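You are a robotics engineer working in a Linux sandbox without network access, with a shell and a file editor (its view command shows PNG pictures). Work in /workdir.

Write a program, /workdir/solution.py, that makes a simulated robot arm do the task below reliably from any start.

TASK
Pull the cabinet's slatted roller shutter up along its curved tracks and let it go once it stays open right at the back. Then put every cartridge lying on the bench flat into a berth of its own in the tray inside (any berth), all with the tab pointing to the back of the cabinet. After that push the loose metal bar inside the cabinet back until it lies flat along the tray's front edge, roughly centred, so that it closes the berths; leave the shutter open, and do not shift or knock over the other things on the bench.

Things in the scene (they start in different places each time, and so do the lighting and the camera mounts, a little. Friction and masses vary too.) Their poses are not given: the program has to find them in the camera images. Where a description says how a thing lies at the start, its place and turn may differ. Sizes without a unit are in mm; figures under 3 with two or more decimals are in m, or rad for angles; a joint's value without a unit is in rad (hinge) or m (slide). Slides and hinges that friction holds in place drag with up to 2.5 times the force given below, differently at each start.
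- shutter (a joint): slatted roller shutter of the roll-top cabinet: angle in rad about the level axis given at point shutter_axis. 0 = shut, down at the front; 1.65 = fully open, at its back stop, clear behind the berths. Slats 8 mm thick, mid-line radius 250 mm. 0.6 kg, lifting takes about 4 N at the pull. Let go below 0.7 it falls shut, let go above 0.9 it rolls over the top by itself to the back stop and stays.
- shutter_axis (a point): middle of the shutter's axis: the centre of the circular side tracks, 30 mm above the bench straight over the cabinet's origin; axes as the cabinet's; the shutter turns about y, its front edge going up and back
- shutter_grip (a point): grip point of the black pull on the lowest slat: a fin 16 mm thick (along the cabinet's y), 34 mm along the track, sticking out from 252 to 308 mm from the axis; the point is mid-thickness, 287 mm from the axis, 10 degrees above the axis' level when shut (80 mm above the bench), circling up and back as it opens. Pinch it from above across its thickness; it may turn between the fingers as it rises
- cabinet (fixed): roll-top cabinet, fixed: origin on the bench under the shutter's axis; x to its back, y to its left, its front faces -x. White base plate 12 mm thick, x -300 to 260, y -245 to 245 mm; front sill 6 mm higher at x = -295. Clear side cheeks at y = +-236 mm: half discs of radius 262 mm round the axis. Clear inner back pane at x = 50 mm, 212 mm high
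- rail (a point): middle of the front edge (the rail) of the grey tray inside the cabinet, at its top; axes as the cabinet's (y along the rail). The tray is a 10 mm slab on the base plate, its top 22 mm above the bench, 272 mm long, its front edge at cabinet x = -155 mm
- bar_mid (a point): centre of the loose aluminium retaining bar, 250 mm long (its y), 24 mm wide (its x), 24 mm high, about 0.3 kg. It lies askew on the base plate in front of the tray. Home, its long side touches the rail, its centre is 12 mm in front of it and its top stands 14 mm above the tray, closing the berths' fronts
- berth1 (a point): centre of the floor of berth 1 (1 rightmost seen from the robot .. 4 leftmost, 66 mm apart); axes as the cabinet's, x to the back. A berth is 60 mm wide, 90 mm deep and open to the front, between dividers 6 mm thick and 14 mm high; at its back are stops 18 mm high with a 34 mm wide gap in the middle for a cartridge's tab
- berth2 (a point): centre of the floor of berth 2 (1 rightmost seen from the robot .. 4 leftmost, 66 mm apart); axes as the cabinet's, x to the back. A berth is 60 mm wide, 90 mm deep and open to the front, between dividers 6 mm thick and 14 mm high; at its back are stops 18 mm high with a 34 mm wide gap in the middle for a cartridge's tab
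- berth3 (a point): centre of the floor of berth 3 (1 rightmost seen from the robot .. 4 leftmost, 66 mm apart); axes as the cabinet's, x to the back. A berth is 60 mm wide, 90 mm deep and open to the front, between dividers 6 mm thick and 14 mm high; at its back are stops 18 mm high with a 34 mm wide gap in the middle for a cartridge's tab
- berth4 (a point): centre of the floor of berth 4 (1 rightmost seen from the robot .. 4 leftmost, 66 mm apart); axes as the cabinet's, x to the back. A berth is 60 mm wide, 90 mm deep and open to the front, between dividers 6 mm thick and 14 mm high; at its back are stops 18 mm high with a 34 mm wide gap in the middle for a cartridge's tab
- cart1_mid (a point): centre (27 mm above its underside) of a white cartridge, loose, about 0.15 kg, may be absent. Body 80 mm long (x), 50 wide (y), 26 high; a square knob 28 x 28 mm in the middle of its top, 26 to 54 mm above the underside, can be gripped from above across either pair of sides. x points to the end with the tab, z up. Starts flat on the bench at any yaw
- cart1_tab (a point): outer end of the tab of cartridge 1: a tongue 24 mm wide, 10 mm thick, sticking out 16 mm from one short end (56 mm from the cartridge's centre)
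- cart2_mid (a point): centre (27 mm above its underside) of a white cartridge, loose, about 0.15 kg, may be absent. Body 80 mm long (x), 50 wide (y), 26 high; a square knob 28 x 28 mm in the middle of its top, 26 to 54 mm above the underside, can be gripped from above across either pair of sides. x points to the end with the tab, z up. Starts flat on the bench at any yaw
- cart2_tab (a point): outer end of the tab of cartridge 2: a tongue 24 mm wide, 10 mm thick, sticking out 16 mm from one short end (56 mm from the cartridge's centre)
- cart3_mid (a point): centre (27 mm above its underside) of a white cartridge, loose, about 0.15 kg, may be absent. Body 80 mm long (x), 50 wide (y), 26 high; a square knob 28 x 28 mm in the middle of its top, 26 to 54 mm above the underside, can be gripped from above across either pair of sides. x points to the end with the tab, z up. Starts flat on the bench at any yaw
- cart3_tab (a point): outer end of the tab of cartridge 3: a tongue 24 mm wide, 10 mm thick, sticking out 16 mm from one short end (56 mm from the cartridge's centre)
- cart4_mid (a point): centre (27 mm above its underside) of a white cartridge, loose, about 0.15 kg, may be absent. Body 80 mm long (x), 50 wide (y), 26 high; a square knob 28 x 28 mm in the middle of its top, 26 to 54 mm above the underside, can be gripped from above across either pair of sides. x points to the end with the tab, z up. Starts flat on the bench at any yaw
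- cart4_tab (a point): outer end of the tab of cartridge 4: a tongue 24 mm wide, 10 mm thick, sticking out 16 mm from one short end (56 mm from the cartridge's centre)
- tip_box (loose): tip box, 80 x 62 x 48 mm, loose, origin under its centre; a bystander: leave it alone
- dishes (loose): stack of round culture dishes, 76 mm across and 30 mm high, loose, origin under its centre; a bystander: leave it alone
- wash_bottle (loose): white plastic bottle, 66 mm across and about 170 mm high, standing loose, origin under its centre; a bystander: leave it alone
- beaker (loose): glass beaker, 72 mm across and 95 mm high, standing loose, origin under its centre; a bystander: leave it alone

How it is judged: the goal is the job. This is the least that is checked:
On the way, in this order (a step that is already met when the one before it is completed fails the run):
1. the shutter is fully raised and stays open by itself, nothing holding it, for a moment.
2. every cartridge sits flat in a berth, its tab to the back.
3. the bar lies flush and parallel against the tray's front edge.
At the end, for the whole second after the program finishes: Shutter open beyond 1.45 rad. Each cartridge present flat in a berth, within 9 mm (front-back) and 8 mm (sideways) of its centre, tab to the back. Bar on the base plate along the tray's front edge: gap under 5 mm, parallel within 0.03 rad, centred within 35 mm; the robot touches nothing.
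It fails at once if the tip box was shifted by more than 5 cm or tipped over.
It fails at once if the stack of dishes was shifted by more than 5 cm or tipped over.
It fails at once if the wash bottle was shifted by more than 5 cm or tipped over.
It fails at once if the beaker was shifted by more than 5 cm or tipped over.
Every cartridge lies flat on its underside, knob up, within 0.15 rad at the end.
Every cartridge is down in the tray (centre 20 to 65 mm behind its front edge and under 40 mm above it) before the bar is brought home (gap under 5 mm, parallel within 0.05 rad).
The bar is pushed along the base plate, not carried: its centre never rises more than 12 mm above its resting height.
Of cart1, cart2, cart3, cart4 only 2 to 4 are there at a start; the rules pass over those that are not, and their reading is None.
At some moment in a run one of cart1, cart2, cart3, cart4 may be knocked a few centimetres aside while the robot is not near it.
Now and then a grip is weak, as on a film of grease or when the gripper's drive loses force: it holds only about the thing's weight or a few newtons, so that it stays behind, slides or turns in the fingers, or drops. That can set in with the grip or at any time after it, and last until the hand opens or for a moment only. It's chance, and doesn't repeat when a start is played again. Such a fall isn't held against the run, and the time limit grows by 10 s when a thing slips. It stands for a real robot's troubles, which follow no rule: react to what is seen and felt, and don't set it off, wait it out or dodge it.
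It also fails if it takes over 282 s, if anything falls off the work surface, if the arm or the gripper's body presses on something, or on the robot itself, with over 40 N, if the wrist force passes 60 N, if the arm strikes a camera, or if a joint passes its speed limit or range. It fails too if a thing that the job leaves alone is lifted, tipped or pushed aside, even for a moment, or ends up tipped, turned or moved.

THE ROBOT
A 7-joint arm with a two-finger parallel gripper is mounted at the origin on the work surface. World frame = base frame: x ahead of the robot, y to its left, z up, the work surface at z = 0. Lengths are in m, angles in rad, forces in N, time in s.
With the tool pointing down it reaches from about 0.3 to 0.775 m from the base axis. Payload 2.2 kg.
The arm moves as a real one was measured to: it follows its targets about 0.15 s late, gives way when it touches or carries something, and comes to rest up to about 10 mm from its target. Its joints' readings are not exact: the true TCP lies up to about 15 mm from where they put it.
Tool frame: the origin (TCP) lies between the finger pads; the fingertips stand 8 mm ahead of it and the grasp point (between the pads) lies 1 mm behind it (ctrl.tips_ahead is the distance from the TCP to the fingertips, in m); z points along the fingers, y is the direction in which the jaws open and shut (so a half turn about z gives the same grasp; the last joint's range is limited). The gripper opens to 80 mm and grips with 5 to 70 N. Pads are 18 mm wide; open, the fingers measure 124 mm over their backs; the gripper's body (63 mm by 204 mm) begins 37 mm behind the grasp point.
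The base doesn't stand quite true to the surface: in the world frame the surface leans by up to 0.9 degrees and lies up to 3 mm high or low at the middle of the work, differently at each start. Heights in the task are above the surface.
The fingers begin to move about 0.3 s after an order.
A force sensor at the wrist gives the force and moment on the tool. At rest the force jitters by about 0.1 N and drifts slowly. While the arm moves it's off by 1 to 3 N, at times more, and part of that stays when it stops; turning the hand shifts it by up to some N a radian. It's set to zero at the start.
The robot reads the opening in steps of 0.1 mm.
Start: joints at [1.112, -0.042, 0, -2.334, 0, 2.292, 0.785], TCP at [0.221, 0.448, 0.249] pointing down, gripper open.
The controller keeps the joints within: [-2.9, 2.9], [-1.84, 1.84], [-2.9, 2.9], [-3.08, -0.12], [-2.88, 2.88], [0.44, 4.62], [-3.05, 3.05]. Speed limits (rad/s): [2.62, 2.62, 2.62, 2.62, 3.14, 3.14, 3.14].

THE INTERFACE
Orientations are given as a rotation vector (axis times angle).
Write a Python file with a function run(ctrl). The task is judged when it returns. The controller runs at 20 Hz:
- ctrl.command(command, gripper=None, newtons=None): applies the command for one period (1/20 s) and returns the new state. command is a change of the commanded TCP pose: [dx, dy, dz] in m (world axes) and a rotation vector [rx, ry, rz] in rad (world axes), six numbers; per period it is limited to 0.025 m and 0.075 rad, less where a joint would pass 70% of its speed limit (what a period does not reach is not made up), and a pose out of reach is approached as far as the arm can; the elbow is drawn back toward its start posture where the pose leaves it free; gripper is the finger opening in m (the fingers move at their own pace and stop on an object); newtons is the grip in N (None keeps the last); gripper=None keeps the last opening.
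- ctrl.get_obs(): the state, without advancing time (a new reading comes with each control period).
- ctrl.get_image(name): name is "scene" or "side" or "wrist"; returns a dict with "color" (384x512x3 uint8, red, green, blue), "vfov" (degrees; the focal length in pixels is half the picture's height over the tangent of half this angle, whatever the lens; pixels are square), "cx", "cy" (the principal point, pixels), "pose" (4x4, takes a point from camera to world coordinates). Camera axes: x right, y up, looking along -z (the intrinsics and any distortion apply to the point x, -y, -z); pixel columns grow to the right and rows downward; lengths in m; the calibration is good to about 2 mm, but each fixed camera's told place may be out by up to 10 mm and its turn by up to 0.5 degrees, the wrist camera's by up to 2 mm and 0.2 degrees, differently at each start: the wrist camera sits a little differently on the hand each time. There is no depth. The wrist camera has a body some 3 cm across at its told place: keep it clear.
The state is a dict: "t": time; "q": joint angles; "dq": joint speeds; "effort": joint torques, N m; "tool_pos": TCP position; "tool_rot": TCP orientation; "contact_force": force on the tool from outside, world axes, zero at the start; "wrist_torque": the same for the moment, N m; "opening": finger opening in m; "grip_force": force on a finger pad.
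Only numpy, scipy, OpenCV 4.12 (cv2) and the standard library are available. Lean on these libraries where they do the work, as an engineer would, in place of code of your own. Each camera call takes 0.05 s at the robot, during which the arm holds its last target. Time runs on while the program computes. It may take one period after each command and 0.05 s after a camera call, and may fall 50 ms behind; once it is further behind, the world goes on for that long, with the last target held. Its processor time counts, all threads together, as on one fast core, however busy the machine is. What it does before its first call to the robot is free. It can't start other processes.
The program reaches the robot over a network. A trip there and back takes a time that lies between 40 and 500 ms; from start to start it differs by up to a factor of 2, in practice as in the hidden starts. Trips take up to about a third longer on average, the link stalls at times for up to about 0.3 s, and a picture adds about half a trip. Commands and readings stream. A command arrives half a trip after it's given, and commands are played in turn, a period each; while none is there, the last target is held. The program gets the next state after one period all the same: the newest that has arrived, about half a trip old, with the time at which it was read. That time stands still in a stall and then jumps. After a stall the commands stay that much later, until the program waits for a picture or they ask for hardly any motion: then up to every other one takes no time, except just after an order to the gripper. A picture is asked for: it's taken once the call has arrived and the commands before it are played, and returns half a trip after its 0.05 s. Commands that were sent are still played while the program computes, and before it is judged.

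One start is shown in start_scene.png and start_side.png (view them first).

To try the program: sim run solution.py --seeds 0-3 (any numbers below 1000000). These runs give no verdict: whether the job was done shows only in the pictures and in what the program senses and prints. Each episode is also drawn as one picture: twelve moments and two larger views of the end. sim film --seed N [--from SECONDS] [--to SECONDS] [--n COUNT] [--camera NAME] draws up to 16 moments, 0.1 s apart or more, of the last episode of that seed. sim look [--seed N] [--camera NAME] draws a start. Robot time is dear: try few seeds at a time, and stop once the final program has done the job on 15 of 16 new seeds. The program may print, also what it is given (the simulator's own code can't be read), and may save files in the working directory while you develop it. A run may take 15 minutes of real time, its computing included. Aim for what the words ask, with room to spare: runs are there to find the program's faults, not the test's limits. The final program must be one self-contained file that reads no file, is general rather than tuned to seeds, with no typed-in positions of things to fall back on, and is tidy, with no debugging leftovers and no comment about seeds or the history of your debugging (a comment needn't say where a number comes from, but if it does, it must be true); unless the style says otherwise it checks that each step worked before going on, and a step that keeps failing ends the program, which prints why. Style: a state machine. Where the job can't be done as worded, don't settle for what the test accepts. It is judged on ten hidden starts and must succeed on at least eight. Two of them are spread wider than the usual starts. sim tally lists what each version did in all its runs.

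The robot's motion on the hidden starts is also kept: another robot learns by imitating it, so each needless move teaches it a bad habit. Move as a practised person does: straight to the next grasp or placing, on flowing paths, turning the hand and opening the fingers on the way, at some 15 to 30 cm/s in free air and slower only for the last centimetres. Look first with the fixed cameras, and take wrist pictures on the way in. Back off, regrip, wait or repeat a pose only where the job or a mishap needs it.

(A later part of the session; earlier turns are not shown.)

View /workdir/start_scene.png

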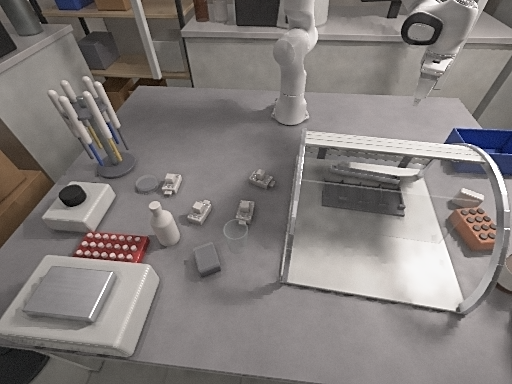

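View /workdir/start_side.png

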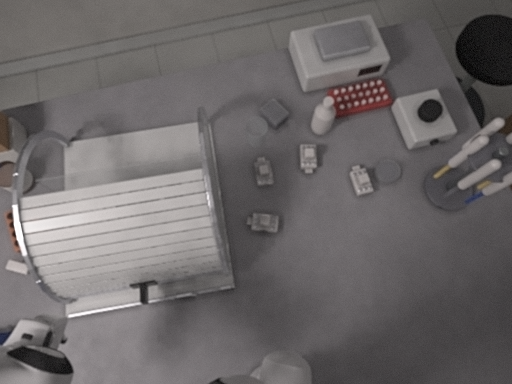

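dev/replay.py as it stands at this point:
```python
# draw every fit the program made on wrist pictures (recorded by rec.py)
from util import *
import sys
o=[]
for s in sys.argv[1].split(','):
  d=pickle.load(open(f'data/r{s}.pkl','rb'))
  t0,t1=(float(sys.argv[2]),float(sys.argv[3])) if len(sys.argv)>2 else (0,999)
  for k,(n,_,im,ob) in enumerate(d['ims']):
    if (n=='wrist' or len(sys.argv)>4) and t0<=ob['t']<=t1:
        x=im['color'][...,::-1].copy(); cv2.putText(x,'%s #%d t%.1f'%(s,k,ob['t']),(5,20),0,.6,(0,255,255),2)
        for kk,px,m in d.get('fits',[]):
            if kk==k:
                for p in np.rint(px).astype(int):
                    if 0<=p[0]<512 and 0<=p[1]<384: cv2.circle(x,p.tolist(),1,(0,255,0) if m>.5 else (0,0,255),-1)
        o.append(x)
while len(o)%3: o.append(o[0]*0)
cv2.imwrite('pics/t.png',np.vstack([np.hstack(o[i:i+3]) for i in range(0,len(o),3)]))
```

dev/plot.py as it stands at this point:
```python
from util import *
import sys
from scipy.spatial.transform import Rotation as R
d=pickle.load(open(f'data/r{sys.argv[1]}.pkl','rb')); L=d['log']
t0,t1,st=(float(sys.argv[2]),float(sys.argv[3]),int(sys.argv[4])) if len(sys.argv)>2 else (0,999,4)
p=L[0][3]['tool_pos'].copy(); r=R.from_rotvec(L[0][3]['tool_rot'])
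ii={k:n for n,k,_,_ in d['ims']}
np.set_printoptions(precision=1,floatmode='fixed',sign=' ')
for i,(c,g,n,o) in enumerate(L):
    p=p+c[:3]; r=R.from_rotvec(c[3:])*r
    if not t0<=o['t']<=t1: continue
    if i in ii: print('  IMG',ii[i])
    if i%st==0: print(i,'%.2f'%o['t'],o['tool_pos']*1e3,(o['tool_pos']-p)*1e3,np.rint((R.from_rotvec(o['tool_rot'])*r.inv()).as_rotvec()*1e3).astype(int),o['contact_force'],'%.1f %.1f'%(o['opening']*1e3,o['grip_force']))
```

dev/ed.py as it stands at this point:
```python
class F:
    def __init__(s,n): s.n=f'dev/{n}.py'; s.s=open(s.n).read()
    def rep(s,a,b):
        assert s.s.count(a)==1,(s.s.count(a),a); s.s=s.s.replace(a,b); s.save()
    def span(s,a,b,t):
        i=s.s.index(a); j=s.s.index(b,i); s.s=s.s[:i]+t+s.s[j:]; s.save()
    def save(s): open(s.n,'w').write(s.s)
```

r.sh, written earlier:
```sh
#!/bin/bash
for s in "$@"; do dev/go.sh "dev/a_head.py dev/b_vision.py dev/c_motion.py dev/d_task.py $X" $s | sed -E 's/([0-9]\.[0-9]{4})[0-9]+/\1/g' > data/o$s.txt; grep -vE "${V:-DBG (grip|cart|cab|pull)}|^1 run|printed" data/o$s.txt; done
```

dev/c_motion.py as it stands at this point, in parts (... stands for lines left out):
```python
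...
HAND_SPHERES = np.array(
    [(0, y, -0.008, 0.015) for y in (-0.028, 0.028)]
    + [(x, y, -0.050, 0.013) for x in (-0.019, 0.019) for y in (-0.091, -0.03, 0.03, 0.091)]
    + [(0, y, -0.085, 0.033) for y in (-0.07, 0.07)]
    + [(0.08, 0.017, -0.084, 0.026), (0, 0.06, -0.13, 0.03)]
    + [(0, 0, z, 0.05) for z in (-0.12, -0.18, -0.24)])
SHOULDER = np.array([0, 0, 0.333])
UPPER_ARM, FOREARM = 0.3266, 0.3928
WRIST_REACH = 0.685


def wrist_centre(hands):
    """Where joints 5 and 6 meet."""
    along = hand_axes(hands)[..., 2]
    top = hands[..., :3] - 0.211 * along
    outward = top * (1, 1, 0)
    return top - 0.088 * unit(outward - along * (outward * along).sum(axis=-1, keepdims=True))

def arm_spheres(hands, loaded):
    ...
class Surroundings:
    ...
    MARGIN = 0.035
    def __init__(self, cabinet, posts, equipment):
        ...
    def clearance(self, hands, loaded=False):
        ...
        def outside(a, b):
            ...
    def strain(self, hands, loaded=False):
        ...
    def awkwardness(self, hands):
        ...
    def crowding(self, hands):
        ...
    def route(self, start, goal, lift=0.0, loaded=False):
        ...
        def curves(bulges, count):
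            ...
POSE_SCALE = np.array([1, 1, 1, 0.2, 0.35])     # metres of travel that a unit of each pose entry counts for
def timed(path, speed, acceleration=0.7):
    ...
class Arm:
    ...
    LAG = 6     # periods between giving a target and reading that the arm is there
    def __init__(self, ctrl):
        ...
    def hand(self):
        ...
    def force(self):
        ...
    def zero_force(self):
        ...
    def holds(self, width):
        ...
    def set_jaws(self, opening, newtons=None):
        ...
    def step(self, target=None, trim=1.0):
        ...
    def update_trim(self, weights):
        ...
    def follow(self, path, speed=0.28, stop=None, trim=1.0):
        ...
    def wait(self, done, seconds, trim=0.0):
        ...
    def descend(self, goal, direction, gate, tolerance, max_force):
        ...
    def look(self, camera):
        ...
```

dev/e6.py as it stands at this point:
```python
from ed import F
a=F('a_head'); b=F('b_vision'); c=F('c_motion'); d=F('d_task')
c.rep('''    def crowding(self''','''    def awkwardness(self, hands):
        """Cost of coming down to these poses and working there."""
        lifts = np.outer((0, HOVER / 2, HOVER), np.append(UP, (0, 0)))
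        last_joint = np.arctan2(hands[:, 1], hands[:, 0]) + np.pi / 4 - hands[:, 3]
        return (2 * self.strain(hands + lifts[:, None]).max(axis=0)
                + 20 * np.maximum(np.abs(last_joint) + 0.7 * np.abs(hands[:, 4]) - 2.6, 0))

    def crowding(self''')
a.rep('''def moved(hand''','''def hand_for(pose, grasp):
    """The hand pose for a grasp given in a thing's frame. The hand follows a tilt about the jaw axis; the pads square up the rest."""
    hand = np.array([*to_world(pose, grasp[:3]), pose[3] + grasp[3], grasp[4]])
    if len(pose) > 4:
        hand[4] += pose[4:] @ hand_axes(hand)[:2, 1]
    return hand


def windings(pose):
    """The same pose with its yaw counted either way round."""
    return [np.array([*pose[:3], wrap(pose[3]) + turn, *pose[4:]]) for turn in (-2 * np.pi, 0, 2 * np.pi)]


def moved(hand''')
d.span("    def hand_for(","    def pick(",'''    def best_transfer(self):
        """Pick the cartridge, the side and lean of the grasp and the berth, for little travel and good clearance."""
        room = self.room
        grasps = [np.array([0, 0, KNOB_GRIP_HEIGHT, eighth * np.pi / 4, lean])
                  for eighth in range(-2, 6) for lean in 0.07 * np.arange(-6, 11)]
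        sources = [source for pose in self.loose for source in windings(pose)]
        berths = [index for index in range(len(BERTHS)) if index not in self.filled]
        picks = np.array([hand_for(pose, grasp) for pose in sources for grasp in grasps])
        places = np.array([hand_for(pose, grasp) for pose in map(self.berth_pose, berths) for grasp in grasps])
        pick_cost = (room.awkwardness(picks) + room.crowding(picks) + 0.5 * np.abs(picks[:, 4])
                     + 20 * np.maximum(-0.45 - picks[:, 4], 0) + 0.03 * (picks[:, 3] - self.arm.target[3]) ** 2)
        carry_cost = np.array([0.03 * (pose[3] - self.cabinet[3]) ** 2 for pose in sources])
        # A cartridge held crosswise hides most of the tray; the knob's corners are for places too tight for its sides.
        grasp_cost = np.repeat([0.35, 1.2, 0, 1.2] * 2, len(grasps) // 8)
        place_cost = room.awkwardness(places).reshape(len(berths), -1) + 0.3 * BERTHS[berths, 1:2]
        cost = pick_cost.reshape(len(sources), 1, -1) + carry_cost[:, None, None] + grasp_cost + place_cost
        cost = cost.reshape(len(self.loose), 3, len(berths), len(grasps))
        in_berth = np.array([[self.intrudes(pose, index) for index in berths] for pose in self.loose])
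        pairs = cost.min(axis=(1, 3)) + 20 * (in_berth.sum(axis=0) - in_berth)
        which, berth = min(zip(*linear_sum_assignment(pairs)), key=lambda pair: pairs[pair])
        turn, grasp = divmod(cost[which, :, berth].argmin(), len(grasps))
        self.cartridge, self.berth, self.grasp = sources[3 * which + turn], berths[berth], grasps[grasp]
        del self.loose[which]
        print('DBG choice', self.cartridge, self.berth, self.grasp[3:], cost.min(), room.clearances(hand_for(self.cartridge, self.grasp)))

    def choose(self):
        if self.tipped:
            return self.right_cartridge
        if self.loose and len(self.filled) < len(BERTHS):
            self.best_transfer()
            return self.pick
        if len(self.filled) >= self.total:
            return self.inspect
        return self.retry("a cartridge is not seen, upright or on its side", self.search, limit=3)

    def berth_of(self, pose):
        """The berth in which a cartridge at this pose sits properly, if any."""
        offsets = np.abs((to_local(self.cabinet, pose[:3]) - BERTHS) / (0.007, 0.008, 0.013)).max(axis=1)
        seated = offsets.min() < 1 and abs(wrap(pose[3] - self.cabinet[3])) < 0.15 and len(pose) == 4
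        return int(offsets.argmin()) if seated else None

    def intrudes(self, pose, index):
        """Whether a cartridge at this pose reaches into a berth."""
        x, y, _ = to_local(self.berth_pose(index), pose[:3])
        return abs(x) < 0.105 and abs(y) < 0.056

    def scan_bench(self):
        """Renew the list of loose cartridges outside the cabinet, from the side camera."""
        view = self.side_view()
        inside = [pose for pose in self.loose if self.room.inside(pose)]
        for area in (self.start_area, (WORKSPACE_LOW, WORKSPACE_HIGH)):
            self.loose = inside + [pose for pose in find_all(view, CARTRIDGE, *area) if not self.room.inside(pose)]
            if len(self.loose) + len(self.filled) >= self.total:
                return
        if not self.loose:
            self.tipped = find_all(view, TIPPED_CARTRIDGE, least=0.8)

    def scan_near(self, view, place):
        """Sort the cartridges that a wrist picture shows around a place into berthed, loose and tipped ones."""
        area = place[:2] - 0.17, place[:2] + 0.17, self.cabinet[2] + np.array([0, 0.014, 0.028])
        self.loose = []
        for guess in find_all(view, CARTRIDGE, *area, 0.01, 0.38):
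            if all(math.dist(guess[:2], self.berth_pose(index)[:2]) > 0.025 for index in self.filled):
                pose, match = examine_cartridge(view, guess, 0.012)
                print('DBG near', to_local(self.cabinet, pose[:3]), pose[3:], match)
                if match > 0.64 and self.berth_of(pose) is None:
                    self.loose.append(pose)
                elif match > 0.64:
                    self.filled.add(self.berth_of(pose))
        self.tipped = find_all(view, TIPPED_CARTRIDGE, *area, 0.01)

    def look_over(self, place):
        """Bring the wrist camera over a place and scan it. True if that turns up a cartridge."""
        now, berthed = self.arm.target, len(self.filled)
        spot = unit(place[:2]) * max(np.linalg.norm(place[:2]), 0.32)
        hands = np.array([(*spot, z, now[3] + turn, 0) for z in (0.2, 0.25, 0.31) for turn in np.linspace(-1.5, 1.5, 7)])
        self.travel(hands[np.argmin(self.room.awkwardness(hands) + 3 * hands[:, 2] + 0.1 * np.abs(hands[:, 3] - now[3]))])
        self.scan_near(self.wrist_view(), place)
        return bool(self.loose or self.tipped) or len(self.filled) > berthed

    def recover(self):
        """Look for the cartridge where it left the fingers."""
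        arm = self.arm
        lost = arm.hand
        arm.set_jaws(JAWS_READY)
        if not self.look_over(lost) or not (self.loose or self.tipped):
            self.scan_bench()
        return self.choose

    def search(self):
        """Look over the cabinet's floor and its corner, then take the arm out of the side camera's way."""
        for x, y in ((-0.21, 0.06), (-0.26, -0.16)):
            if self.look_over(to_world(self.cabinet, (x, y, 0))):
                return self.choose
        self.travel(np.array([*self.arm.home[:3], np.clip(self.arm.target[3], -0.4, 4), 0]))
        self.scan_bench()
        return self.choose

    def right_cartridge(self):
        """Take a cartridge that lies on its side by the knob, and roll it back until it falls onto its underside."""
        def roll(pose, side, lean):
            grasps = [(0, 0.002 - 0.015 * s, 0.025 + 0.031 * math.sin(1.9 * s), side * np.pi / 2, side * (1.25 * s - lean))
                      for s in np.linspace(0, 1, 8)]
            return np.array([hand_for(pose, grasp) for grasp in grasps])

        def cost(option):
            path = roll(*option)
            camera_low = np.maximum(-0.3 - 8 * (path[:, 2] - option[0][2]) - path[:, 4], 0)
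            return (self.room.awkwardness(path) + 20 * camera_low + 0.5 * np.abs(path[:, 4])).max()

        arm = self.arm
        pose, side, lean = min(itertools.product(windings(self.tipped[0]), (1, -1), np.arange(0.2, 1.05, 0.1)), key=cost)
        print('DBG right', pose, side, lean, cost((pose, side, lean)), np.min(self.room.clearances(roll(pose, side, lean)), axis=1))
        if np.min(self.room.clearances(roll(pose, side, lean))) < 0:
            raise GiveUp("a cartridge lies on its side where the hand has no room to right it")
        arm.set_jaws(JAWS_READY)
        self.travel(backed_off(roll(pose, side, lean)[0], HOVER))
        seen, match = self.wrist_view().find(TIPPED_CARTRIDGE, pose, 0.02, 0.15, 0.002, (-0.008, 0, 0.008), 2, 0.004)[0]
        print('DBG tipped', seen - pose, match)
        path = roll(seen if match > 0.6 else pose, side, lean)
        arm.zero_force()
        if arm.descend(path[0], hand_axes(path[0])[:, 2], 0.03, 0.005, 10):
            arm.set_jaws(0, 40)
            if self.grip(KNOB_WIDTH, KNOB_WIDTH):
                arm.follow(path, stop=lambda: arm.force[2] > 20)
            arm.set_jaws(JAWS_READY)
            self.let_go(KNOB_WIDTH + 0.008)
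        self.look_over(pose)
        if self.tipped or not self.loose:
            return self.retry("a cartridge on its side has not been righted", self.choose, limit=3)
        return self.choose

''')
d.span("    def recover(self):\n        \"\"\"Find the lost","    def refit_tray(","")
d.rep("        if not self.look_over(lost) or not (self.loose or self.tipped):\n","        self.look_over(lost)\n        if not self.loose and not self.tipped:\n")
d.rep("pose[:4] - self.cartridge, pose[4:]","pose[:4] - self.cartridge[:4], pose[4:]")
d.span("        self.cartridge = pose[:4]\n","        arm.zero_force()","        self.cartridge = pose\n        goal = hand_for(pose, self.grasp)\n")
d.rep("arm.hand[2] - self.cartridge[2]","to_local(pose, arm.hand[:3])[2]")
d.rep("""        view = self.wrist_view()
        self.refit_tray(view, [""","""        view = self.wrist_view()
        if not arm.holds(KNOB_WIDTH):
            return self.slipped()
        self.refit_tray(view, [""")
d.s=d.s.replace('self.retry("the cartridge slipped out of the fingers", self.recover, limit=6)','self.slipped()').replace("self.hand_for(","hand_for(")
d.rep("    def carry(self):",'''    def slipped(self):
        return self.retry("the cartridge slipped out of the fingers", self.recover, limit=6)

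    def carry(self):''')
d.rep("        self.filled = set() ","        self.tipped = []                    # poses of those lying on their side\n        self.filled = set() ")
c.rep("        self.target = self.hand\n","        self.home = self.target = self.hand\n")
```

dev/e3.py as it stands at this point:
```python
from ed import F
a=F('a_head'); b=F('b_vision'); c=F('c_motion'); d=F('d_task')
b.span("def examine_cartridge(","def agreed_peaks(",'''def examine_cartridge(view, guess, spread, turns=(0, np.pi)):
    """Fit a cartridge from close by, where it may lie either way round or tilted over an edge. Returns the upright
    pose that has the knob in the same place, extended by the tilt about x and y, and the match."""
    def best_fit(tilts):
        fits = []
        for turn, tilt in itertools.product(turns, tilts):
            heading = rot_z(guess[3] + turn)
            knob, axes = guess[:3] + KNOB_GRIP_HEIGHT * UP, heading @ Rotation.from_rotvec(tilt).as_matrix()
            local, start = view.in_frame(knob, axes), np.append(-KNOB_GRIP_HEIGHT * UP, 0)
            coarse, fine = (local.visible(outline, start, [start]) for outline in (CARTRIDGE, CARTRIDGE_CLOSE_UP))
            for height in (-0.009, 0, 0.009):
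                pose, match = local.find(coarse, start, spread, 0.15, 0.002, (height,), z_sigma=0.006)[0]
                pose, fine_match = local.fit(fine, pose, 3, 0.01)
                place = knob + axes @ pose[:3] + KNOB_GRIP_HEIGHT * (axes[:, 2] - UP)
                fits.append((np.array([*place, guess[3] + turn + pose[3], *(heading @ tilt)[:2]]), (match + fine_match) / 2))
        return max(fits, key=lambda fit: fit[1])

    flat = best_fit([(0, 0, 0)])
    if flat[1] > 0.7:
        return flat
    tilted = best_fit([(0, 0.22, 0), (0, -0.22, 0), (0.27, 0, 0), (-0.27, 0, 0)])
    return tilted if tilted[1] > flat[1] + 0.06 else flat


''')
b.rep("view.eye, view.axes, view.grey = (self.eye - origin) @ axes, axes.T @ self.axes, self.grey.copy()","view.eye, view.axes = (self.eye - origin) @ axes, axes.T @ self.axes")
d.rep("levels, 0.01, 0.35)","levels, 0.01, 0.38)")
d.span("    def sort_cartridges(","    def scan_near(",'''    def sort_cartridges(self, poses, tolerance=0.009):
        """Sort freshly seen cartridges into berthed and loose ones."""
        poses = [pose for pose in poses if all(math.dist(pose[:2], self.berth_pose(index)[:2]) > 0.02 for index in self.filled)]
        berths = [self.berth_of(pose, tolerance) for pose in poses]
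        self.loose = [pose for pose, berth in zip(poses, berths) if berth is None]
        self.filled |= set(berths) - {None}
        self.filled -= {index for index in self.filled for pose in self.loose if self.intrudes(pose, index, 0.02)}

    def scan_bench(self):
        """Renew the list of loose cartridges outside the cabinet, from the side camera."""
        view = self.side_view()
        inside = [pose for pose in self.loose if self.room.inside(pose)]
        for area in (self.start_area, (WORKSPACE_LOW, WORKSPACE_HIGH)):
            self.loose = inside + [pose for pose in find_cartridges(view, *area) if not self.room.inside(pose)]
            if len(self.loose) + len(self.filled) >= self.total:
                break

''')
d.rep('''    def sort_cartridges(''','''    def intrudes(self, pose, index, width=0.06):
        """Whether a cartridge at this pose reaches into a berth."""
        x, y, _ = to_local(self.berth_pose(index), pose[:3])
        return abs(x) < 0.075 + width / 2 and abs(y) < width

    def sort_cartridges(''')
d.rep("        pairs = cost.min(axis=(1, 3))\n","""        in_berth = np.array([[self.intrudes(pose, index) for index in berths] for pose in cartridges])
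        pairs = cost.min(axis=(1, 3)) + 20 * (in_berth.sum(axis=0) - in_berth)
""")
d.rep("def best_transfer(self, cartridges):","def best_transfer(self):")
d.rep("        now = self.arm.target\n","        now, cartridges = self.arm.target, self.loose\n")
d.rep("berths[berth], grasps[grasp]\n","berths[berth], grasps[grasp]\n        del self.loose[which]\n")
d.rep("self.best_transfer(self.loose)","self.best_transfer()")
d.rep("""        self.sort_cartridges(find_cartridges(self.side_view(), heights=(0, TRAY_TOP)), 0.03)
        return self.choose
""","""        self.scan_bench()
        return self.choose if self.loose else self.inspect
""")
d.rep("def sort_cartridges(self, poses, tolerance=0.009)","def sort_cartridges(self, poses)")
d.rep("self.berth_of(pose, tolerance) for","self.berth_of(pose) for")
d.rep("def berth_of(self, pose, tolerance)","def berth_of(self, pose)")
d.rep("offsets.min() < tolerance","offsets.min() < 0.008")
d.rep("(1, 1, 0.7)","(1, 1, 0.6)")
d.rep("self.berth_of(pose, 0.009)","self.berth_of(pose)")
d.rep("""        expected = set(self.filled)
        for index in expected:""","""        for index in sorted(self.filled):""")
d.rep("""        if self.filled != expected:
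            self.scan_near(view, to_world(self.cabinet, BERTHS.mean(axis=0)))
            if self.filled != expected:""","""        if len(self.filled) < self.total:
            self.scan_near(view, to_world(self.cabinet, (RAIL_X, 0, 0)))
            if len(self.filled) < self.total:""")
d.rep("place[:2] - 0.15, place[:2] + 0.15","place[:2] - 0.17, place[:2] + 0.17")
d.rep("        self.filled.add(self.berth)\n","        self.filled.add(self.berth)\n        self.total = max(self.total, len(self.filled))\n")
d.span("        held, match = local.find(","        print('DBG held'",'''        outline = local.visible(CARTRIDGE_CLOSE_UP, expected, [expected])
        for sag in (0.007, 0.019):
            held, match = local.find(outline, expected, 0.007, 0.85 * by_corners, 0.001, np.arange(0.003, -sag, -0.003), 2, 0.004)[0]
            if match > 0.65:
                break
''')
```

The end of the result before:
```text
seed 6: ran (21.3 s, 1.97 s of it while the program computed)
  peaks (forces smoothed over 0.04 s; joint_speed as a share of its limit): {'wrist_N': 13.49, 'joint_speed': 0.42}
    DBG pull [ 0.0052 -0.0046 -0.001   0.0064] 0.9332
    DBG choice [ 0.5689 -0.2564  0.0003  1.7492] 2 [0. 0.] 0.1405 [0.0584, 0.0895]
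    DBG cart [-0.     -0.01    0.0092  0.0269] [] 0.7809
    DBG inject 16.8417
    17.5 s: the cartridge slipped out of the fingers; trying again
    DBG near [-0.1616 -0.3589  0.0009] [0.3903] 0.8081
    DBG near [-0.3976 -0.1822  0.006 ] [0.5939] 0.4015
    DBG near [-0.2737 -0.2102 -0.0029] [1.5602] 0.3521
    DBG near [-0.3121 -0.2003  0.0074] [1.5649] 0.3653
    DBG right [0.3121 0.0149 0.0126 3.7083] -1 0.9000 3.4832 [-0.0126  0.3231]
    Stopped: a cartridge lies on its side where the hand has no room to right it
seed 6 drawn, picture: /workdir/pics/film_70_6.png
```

```bash
cd /workdir && sim film --seed 6 --from 16.6 --to 19 --n 12 --camera side; python dev/replay.py 6 14 30
```

View /workdir/pics/t.png

```text
picture: /workdir/pics/part_2_6.png
```

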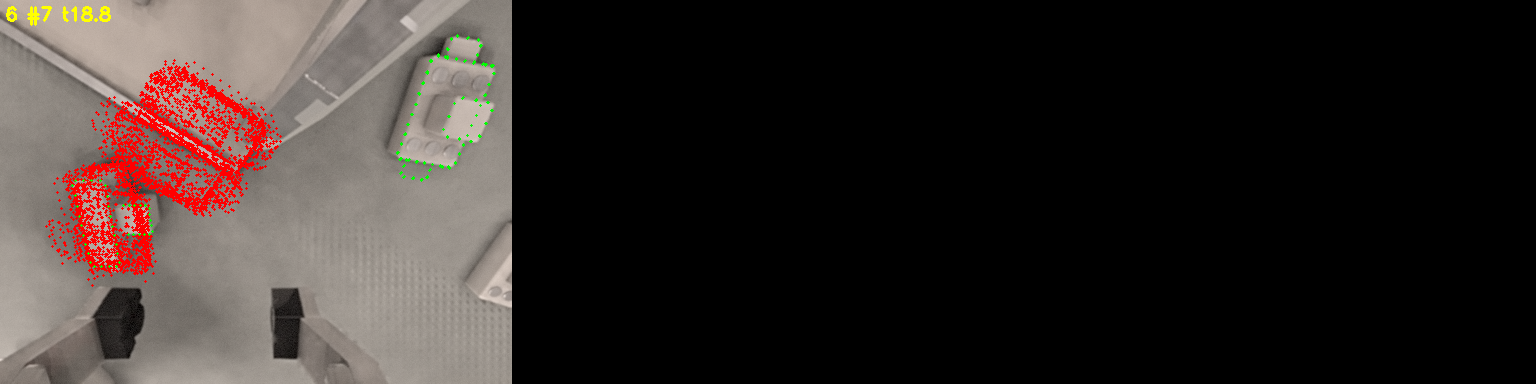

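View /workdir/pics/part_2_6.png

```bash
cd /workdir && python dev/plot.py 6 15.2 19 3
```

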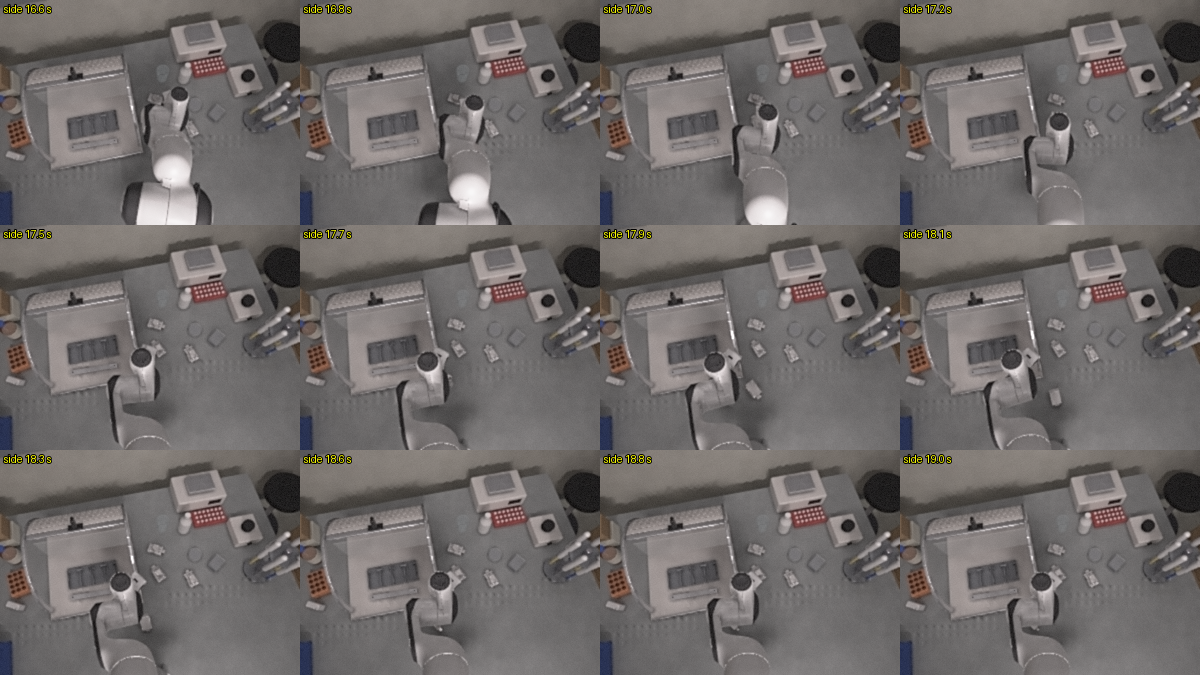

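```text
261 15.23 [ 570.3 -267.0   49.8] [-4.5  4.7  1.5] [ 13  12   6] [-0.5  0.4  1.5] 27.8 39.9
264 15.39 [ 570.5 -267.1   49.8] [-4.3  4.7 -6.8] [ 13  12   6] [-0.8  0.6  1.7] 27.8 39.9
267 15.54 [ 570.6 -267.2   49.8] [ -4.2   4.6 -29.4] [ 13  12   6] [-1.0  0.5  2.0] 27.8 39.9
270 15.69 [ 570.9 -267.4   50.0] [ -2.7   3.1 -54.8] [ 13  12   9] [-0.5  0.3 -1.0] 27.8 39.9
273 15.83 [ 574.2 -269.2   53.6] [ 14.5 -10.8 -67.0] [  9   6  44] [-0.9 -0.7 -2.5] 27.8 39.9
276 15.99 [ 581.4 -272.5   74.1] [ 47.8 -35.2 -61.0] [ -3 -14 110] [-0.2  0.7 -2.0] 27.8 39.9
279 16.14 [ 582.8 -271.6  103.2] [ 77.9 -57.0 -46.0] [ -1 -18 178] [-0.1 -1.0  1.0] 27.8 39.9
282 16.29 [ 568.7 -259.9  118.2] [ 91.8 -68.3 -44.5] [ 10 -11 225] [-0.2 -2.7 -1.7] 27.8 39.9
285 16.44 [ 542.0 -237.7  127.4] [ 92.0 -69.8 -48.5] [  25   10  254] [ 0.8  1.3 -1.4] 27.8 39.9
288 16.58 [ 514.6 -213.3  141.6] [ 89.4 -70.4 -47.0] [  32   23  283] [ 1.6  0.4 -2.4] 27.8 39.9
291 16.74 [ 482.9 -187.7  158.2] [ 79.5 -71.7 -42.0] [  33   30  304] [ 1.1 -0.0 -1.5] 27.8 39.9
294 16.89 [ 454.5 -164.3  171.6] [ 68.1 -77.6 -38.4] [  29   31  332] [ 0.1  1.4  0.8] 27.8 39.9
297 17.04 [ 430.5 -138.6  183.5] [ 54.4 -83.5 -33.3] [  22   25  363] [-1.4 -2.6 -2.4] 27.8 39.9
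300 17.05 [ 429.3 -137.0  184.1] [  54.9 -115.2  -35.6] [  19   23  487] [-1.8 -2.3 -1.5] 27.8 39.9
303 17.34 [394.1 -80.4 204.2] [ 12.5 -91.7 -14.3] [ -2   8 410] [-2.5  0.9 -2.4] 27.8 39.9
306 17.48 [383.8 -50.7 211.9] [-12.3 -93.7  -1.9] [-16   6 418] [ 1.6  0.4 -0.4] 31.2 0.0
309 17.64 [381.2 -15.1 217.5] [-20.5 -65.3   6.2] [-20  -5 323] [-1.4  0.4 -0.3] 45.3 0.0
312 17.79 [ 382.8   17.3  217.8] [-17.1 -20.8   7.8] [-20  -8 198] [-0.0  0.6  0.1] 47.9 0.0
315 17.94 [ 390.7   46.0  218.0] [-5.1 36.1 11.9] [-22  -8  86] [ 0.3  1.0  0.3] 48.0 0.0
318 18.08 [ 395.9   51.7  213.3] [  4.5  73.1  10.8] [-16   8  38] [ 0.6  0.7  0.2] 48.0 0.0
321 18.24 [ 396.4   36.7  209.4] [  7.2  73.5   9.0] [-5 21  1] [-0.3  0.1 -1.4] 48.0 0.0
324 18.39 [ 394.2    7.1  206.1] [  5.5  48.0   8.2] [  6  25 -20] [ 1.1 -0.5  0.4] 48.0 0.0
```

```bash
cd /workdir && cat dev/t13.py dev/sol.py; head -30 dev/t9.py
```

```text
from t9 import *
import time
sol.print=lambda *a:0
for s in [7,21]+list(range(24,48)):
    d=load(s); j=Job(Fake(d)); t=time.time(); j.survey(); t1=time.time()-t; t=time.time(); j.scan_bench(); t2=time.time()-t; j.arm.target=j.hand_on_pull(1.6); out=''
    while j.loose:
        j.best_transfer(j.loose); g=j.hand_for(j.cartridge,j.grasp); pl=j.hand_for(j.berth_pose(j.berth),j.grasp)
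        a=j.room.route(j.arm.target,moved(g,HOVER*UP),max(0,.095-j.arm.target[2])); t=time.time(); b=j.room.route(g,moved(pl,HOVER*UP),.055,True); t3=time.time()-t
        out+=' | b%d q%d p%+.2f dy%+.1f c%3d,%3d/%3d/%3d z%.2f'%(j.berth,round(j.grasp[3]/1.57),j.grasp[4],g[3]-j.arm.target[3],*(1e3*x for x in (*j.room.clearances(g),np.min(j.room.clearances(a[25:])),np.min(j.room.clearances(b,True)))),b[:,2].max())
        j.arm.target=pl; j.filled.add(j.berth); j.loose=[p for p in j.loose if np.linalg.norm((p-j.cartridge)[:2])>.01]
    print('%2d'%s,out,np.round(j.room.posts[2:,:2].ravel(),3))
print(t1,t2,t3)
import os
exec(''.join(open(f'dev/{f}.py').read() for f in ('a_head','b_vision','c_motion','d_task') if os.path.exists(f'dev/{f}.py')))
def draw(view, outline, pose, im, k=1, col=(0,255,0)):
    for p in view.edges(outline, pose)[0]:
        p=(p+.5)*k-.5
        if abs(p).max()<5000: cv2.circle(im, tuple(np.rint(p).astype(int).tolist()), 1, col, -1)
from util import *
from sol import *
import sol
class Fake:
    def __init__(s,d): s.d=d
    def get_obs(s): return s.d['obs']
    def get_image(s,n): return s.d[n]
if __name__=='__main__':
  ims=[]; sol.print=lambda *a:0
  for s in range(24):
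    d=load(s); j=Job(Fake(d)); j.survey(); v=View(d['side']); im=d['side']['color'][...,::-1].copy()
    for p in v.project(np.c_[j.room.equipment.data,np.zeros(j.room.equipment.n)]): cv2.circle(im,p.astype(int).tolist(),1,(0,0,255),-1)
    for p in j.room.posts: draw(v,Outline(arc(36,p[3]*1000,16,0)),np.array([p[0],p[1],0,0]),im,1,(0,255,0) if p[3]<.1 else (255,255,0))
    cv2.putText(im,str(s),(135,20),0,.6,(0,255,255),2); ims.append(im[:300,128:])
  cv2.imwrite('pics/t.png',np.vstack([np.hstack(ims[i:i+4]) for i in range(0,24,4)]))
  I=pickle.load(open('data/r3.pkl','rb'))['ims']
  for k,g in ((7,np.pi),(11,np.pi),(15,0),(19,np.pi/2)):
    v=View(I[k][2]); v.hide_fingers(.028); t,a=v.tool_frame(); y=math.atan2(a[0,1],-a[1,1]); e=np.append(t-.042*UP,y-g)
    h,m=v.find(CARTRIDGE_CLOSE_UP,e,.01,.04,.001,(-.008,-.004,0,.004),z_sigma=.004)[0]; print(to_local(e,h[:3]),h[3]-e[3],m)
  for k,y in ((5,-.35),(9,-1.96),(13,2.71),(17,-3.2)):
    v=View(I[k][2]); v.hide_fingers(.048); t,_=v.tool_frame(); p,m=v.find(CARTRIDGE,np.array([t[0],t[1],0,y]),.025,.15,.002)[0]; print(p,m,v.fit(CARTRIDGE_CLOSE_UP,p,3,.02))
```

```bash
cd /workdir && cat > dev/e7.py <<'E'
from ed import F
c=F('c_motion')
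c.rep("""            return np.linalg.norm(steps, axis=-1).sum(axis=1) + 200 * bending + turning + 8 * self.strain(paths, loaded).mean(axis=1)
""","""            risk = 8 * self.strain(paths, loaded) + FALL * loaded * np.maximum(paths[..., 2] - 0.125, 0) ** 2      # a load may fall
            return np.linalg.norm(steps, axis=-1).sum(axis=1) + 200 * bending + turning + risk.mean(axis=1)
""")
c.rep("WRIST_REACH = 0.685\n","WRIST_REACH = 0.685\nFALL=0\nNEAR=.32\n")
c.rep("np.maximum(0.32 - np","np.maximum(NEAR - np")
E
python dev/e7.py; cat > dev/t13.py <<'E'
from t9 import *
sol.print=lambda *a:0
T=[]
for s in range(0,24):
    j=Job(Fake(load(s))); j.survey(); j.scan_bench(); j.arm.target=j.hand_on_pull(1.6)
    while j.loose:
        j.best_transfer(); g=hand_for(j.cartridge,j.grasp); pl=hand_for(j.berth_pose(j.berth),j.grasp); T.append((j.room,moved(g,.008*UP),moved(pl,HOVER*UP))); j.arm.target=pl; j.filled.add(j.berth)
for sol.FALL,sol.NEAR in ((0,.32),(60,.32),(150,.32),(60,.3),(150,.3),(400,.3)):
    R=[]
    for r,g,h in T:
        b=r.route(g,h,.055,True); R.append((b[:,2].max(),np.min(r.clearances(b[22:-8],True)),np.linalg.norm(b[:,:2],axis=1).min(),len(timed(b,.28))*.05,b[20:,2].min()))
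    print(sol.FALL,sol.NEAR,*[np.round(np.percentile(c,(0,10,50,90,100)),3) for c in np.array(R).T])
E
python dev/t13.py
```

```text
0 0.32 [0.156 0.18  0.235 0.317 0.348] [0.031 0.032 0.033 0.033 0.034] [0.318 0.319 0.363 0.418 0.471] [2.9   3.15  3.7   4.365 4.7  ] [0.121 0.123 0.13  0.137 0.138]
60 0.32 [0.134 0.137 0.147 0.252 0.269] [0.02  0.024 0.031 0.033 0.034] [0.309 0.31  0.326 0.35  0.386] [2.9   3.235 3.75  4.4   4.7  ] [0.12  0.121 0.123 0.129 0.137]
150 0.32 [0.13  0.134 0.14  0.212 0.231] [0.005 0.014 0.03  0.033 0.033] [0.3   0.303 0.325 0.346 0.378] [2.9   3.25  3.825 4.45  4.75 ] [0.12  0.12  0.122 0.127 0.137]
60 0.3 [0.134 0.136 0.147 0.23  0.251] [0.022 0.027 0.031 0.033 0.033] [0.29  0.292 0.326 0.35  0.386] [2.95  3.235 3.8   4.415 4.75 ] [0.12  0.121 0.122 0.128 0.137]
150 0.3 [0.13  0.134 0.139 0.192 0.227] [0.012 0.02  0.031 0.033 0.033] [0.281 0.287 0.325 0.346 0.378] [2.95  3.25  3.85  4.465 4.85 ] [0.12  0.12  0.122 0.126 0.137]
400 0.3 [0.129 0.133 0.138 0.163 0.171] [-0.059  0.007  0.03   0.033  0.034] [0.276 0.283 0.324 0.346 0.385] [2.95  3.285 3.85  4.5   4.85 ] [0.12  0.12  0.122 0.124 0.137]
```

```bash
cd /workdir && cat > dev/e8.py <<'E'
from ed import F
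c=F('c_motion'); d=F('d_task')
c.rep("FALL=0\nNEAR=.32\n",""); c.rep("FALL * ","60 * "); c.rep("NEAR - ","0.305 - ")
d.rep("        if self.tipped:\n            return self.right_cartridge","        if self.tipped and (not self.loose or self.room.inside(self.tipped[0])):\n            return self.right_cartridge")
d.rep("        if not self.loose:\n            self.tipped = find_all(view","        if not self.loose and not self.tipped:\n            self.tipped = find_all(view")
d.rep("""        self.start_area = None              # corners of the part of the bench on which they were found
""","""        self.start_places = None            # where on the bench they were found
""")
d.rep("        self.start_area = np.min(cartridges, axis=0)[:2] - 0.12, np.max(cartridges, axis=0)[:2] + 0.12\n","        self.start_places = np.array(cartridges)[:, :2]\n")
d.rep("        for area in (self.start_area, (WORK","        start_area = self.start_places.min(axis=0) - 0.12, self.start_places.max(axis=0) + 0.12\n        for area in (start_area, (WORK")
d.span("    def right_cartridge(","    def pick(",'''    def plan_righting(self, tipped):
        """Choose the grasp, and a free spot over which the hand has room to roll the cartridge most of the way back."""
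        def cost(hands, lowest_lean):
            return self.room.awkwardness(hands) + hands[:, 4] ** 2 + 20 * np.maximum(lowest_lean - hands[:, 4], 0)

        spots = [*self.start_places]
        if to_local(self.cabinet, tipped[:3])[0] < -0.37:
            spots.append(tipped[:2])
        options = []
        for pose, side, lean in itertools.product(windings(tipped), (1, -1), np.arange(0, 0.85, 0.1)):
            grasp = np.array([0, 0.002, 0.027, side * np.pi / 2, -side * lean])
            pick = hand_for(pose, grasp)
            ends = np.array([(*spot, self.cabinet[2] + 0.05, pick[3] + turn, pick[4] + 1.1 * side)
                             for spot in spots for turn in np.linspace(-3, 3, 13)])
            taken = np.array([any(math.dist(end[:2], other[:2]) < 0.08 for other in self.loose) for end in ends])
            total = (cost(pick[None], -0.45) + cost(ends, -0.6) + self.room.crowding(ends) + 20 * taken
                     + np.linalg.norm((ends - pick) * POSE_SCALE, axis=1))
            options.append((total.min(), pose, grasp, ends[total.argmin()]))
        print('DBG right', min(options, key=lambda option: option[0]))
        return min(options, key=lambda option: option[0])[1:]

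    def right_cartridge(self):
        """Take a cartridge that lies on its side by the knob, and set it on its edge so that it drops onto its underside."""
        arm = self.arm
        arm.set_jaws(JAWS_READY)
        if len(self.filled) + 1 < self.total:
            self.scan_bench()
        pose, grasp, end = self.plan_righting(self.tipped[0])
        if min(self.room.clearances(hand_for(pose, grasp))) < 0:
            raise GiveUp("a cartridge lies on its side where the hand has no room to right it")
        self.travel(backed_off(hand_for(pose, grasp), HOVER + 0.015))
        seen, match = self.wrist_view().find(TIPPED_CARTRIDGE, pose, 0.02, 0.15, 0.002, (-0.008, 0, 0.008), 2, 0.004)[0]
        print('DBG tipped', seen - pose, match)
        goal = hand_for(seen, grasp)
        arm.zero_force()
        if match > 0.55 and arm.descend(goal, hand_axes(goal)[:, 2], 0.035, 0.005, 10):
            arm.set_jaws(0, 40)
            if self.grip(KNOB_WIDTH, KNOB_WIDTH):
                path = self.room.route(goal, moved(end, HOVER * UP), HOVER, loaded=True)
                if not arm.follow(path, stop=lambda: not arm.holds(KNOB_WIDTH)):
                    return self.slipped()
                arm.zero_force()
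                arm.descend(end, -UP, 0, 1, 8)
            arm.set_jaws(JAWS_READY)
            self.let_go(KNOB_WIDTH + 0.008)
        self.look_over(arm.target)
        if self.tipped or not self.loose:
            return self.retry("a cartridge on its side has not been righted", self.choose, limit=3)
        return self.choose

''')
E
python dev/e8.py;  sed -i 's/^PLAN=.*/PLAN=[34,0,36,44,0,38]/' dev/inject.py; X=dev/inject.py V='DBG (cab|grip|held|tray)' dev/r.sh 6 | cut -c1-220
```

```text
seed 6: ran (92.26 s, 6.13 s of it while the program computed)
  peaks (forces smoothed over 0.04 s; joint_speed as a share of its limit): {'wrist_N': 13.4, 'joint_speed': 0.65}
    DBG pull [ 0.0052 -0.0046 -0.001   0.0095] 0.9174
    DBG choice [ 0.5689 -0.2564  0.0003  1.7488] 1 [0. 0.] 0.1405 [0.0584, 0.0896]
    DBG cart [ 0.     -0.01    0.0095  0.0295] [] 0.7742
    DBG inject 16.7667
    17.5 s: the cartridge slipped out of the fingers; trying again
    DBG near [-0.3506 -0.2612 -0.0028] [0.8975] 0.8599
    DBG near [-0.1623 -0.3582  0.0012] [0.3939] 0.7928
    DBG near [-0.2756 -0.2105 -0.0066] [1.5611] 0.3566
    DBG choice [ 0.333  -0.0484  0.0079  0.8975] 1 [0.   0.14] 0.2075 [0.0274, 0.3668]
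    DBG cart [0.0012 0.0027 0.001  0.0036] [] 0.8418
    DBG seat [ 0.0002 -0.0008 -0.      0.0087  0.0048] [-2.8329 -1.4395  7.3271]
    DBG choice [ 0.4502 -0.3246  0.0002  0.2474] 2 [0. 0.] 0.0138 [0.1304, 0.1784]
    DBG cart [-0.0019 -0.002   0.0081  0.0057] [] 0.8456
    33.6 s: the cartridge slipped out of the fingers; trying again
    DBG near [-0.2304 -0.5443  0.0012] [0.2637] 0.8648
    DBG near [-0.1717 -0.3618 -0.0037] [0.3873] 0.8135
    DBG near [-0.1715 -0.6969 -0.0052] [-0.9668] 0.3666
    DBG choice [ 0.4528 -0.3396  0.0105  0.2637] 2 [0. 0.] 0.0121 [0.1448, 0.1739]
    DBG inject 35.6
    DBG cart [ 0.0005  0.0012 -0.0005  0.0067] [] 0.8587
    37.7 s: the fingers missed the knob; trying again
    DBG cart [ 0.0002 -0.0014 -0.001  -0.0008] [] 0.8153
    DBG inject 42.925
    43.5 s: the cartridge slipped out of the fingers; trying again
    DBG near [-0.2565 -0.0854  0.0203] [ 0.038  -0.0074 -0.2495] 0.7466
    DBG near [-0.1395 -0.0352  0.0364] [0.0011] 0.4749
    DBG choice [ 0.4316  0.1196  0.0297  0.038  -0.0074 -0.2495] 2 [ 0.   -0.28] 0.0264 [0.0395, 0.3985]
    DBG cart [ 0.0031  0.0007  0.0022 -0.0086] [-0.0364 -0.313 ] 0.7515
    DBG seat [-0.     -0.0002  0.0007 -0.0053 -0.0003] [-1.509 -0.547  7.96 ]
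    DBG choice [ 0.5183 -0.1519  0.0002  0.3819] 3 [1.5708 0.35  ] 0.6323 [0.0370, 0.1563]
    DBG cart [-0.0019 -0.0022  0.008   0.0086] [] 0.7344
    DBG inject 60.5667
    61.1 s: the cartridge slipped out of the fingers; trying again
    DBG near [-0.1339 -0.0786  0.0347] [-0.0144] 0.5989
    DBG near [-0.2686 -0.1224  0.0208] [0.9283] 0.6496
    DBG near [-0.2011 -0.0644  0.0342] [1.5571] 0.4469
    DBG near [-0.259  -0.0209  0.0461] [4.7003] 0.3410
    DBG choice [0.4195 0.0816 0.0303 0.9283] 0 [0. 0.] 0.1780 [0.0288, 0.3585]
    DBG cart [-0.0003 -0.0004 -0.0019 -0.0247] [] 0.6866
    DBG seat [-0.0004 -0.0002  0.0019 -0.0056 -0.0004] [-2.4825 -0.0999  7.1967]
    DBG choice [ 0.6669 -0.1704  0.0003 -2.0904] 3 [3.1416 0.35  ] 1.2932 [0.0354, 0.0106]
    DBG cart [-0.0012 -0.0016  0.0092  0.0089] [] 0.7773
    DBG seat [ 0.0003 -0.0002  0.0052  0.0001 -0.0003] [-1.2152 -0.7484  5.9054]
    DBG placed 0 [-0.003   0.0026  0.0044] -0.0100 [] 0.7544
    DBG placed 1 [-0.0015  0.0062  0.0029] -0.0097 [] 0.8448
    DBG placed 2 [-0.0011 -0.0013  0.0021] -0.0059 [] 0.8578
    DBG placed 3 [-0.0012 -0.0032  0.002 ] 0.0090 [] 0.8600
    DBG bar [-0.2043  0.0062  0.0105] 0.0323 0.8418
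    DBG pushed [-0.0021  0.003   0.001   0.0009 -0.0242] [-9.521  -0.7297  5.0116]
    DBG bar end -0.0017 0.0056 0.0014 0.8549
    Done: the shutter is open, the cartridges are berthed and the bar is home
seed 6 drawn, picture: /workdir/pics/film_71_6.png
```

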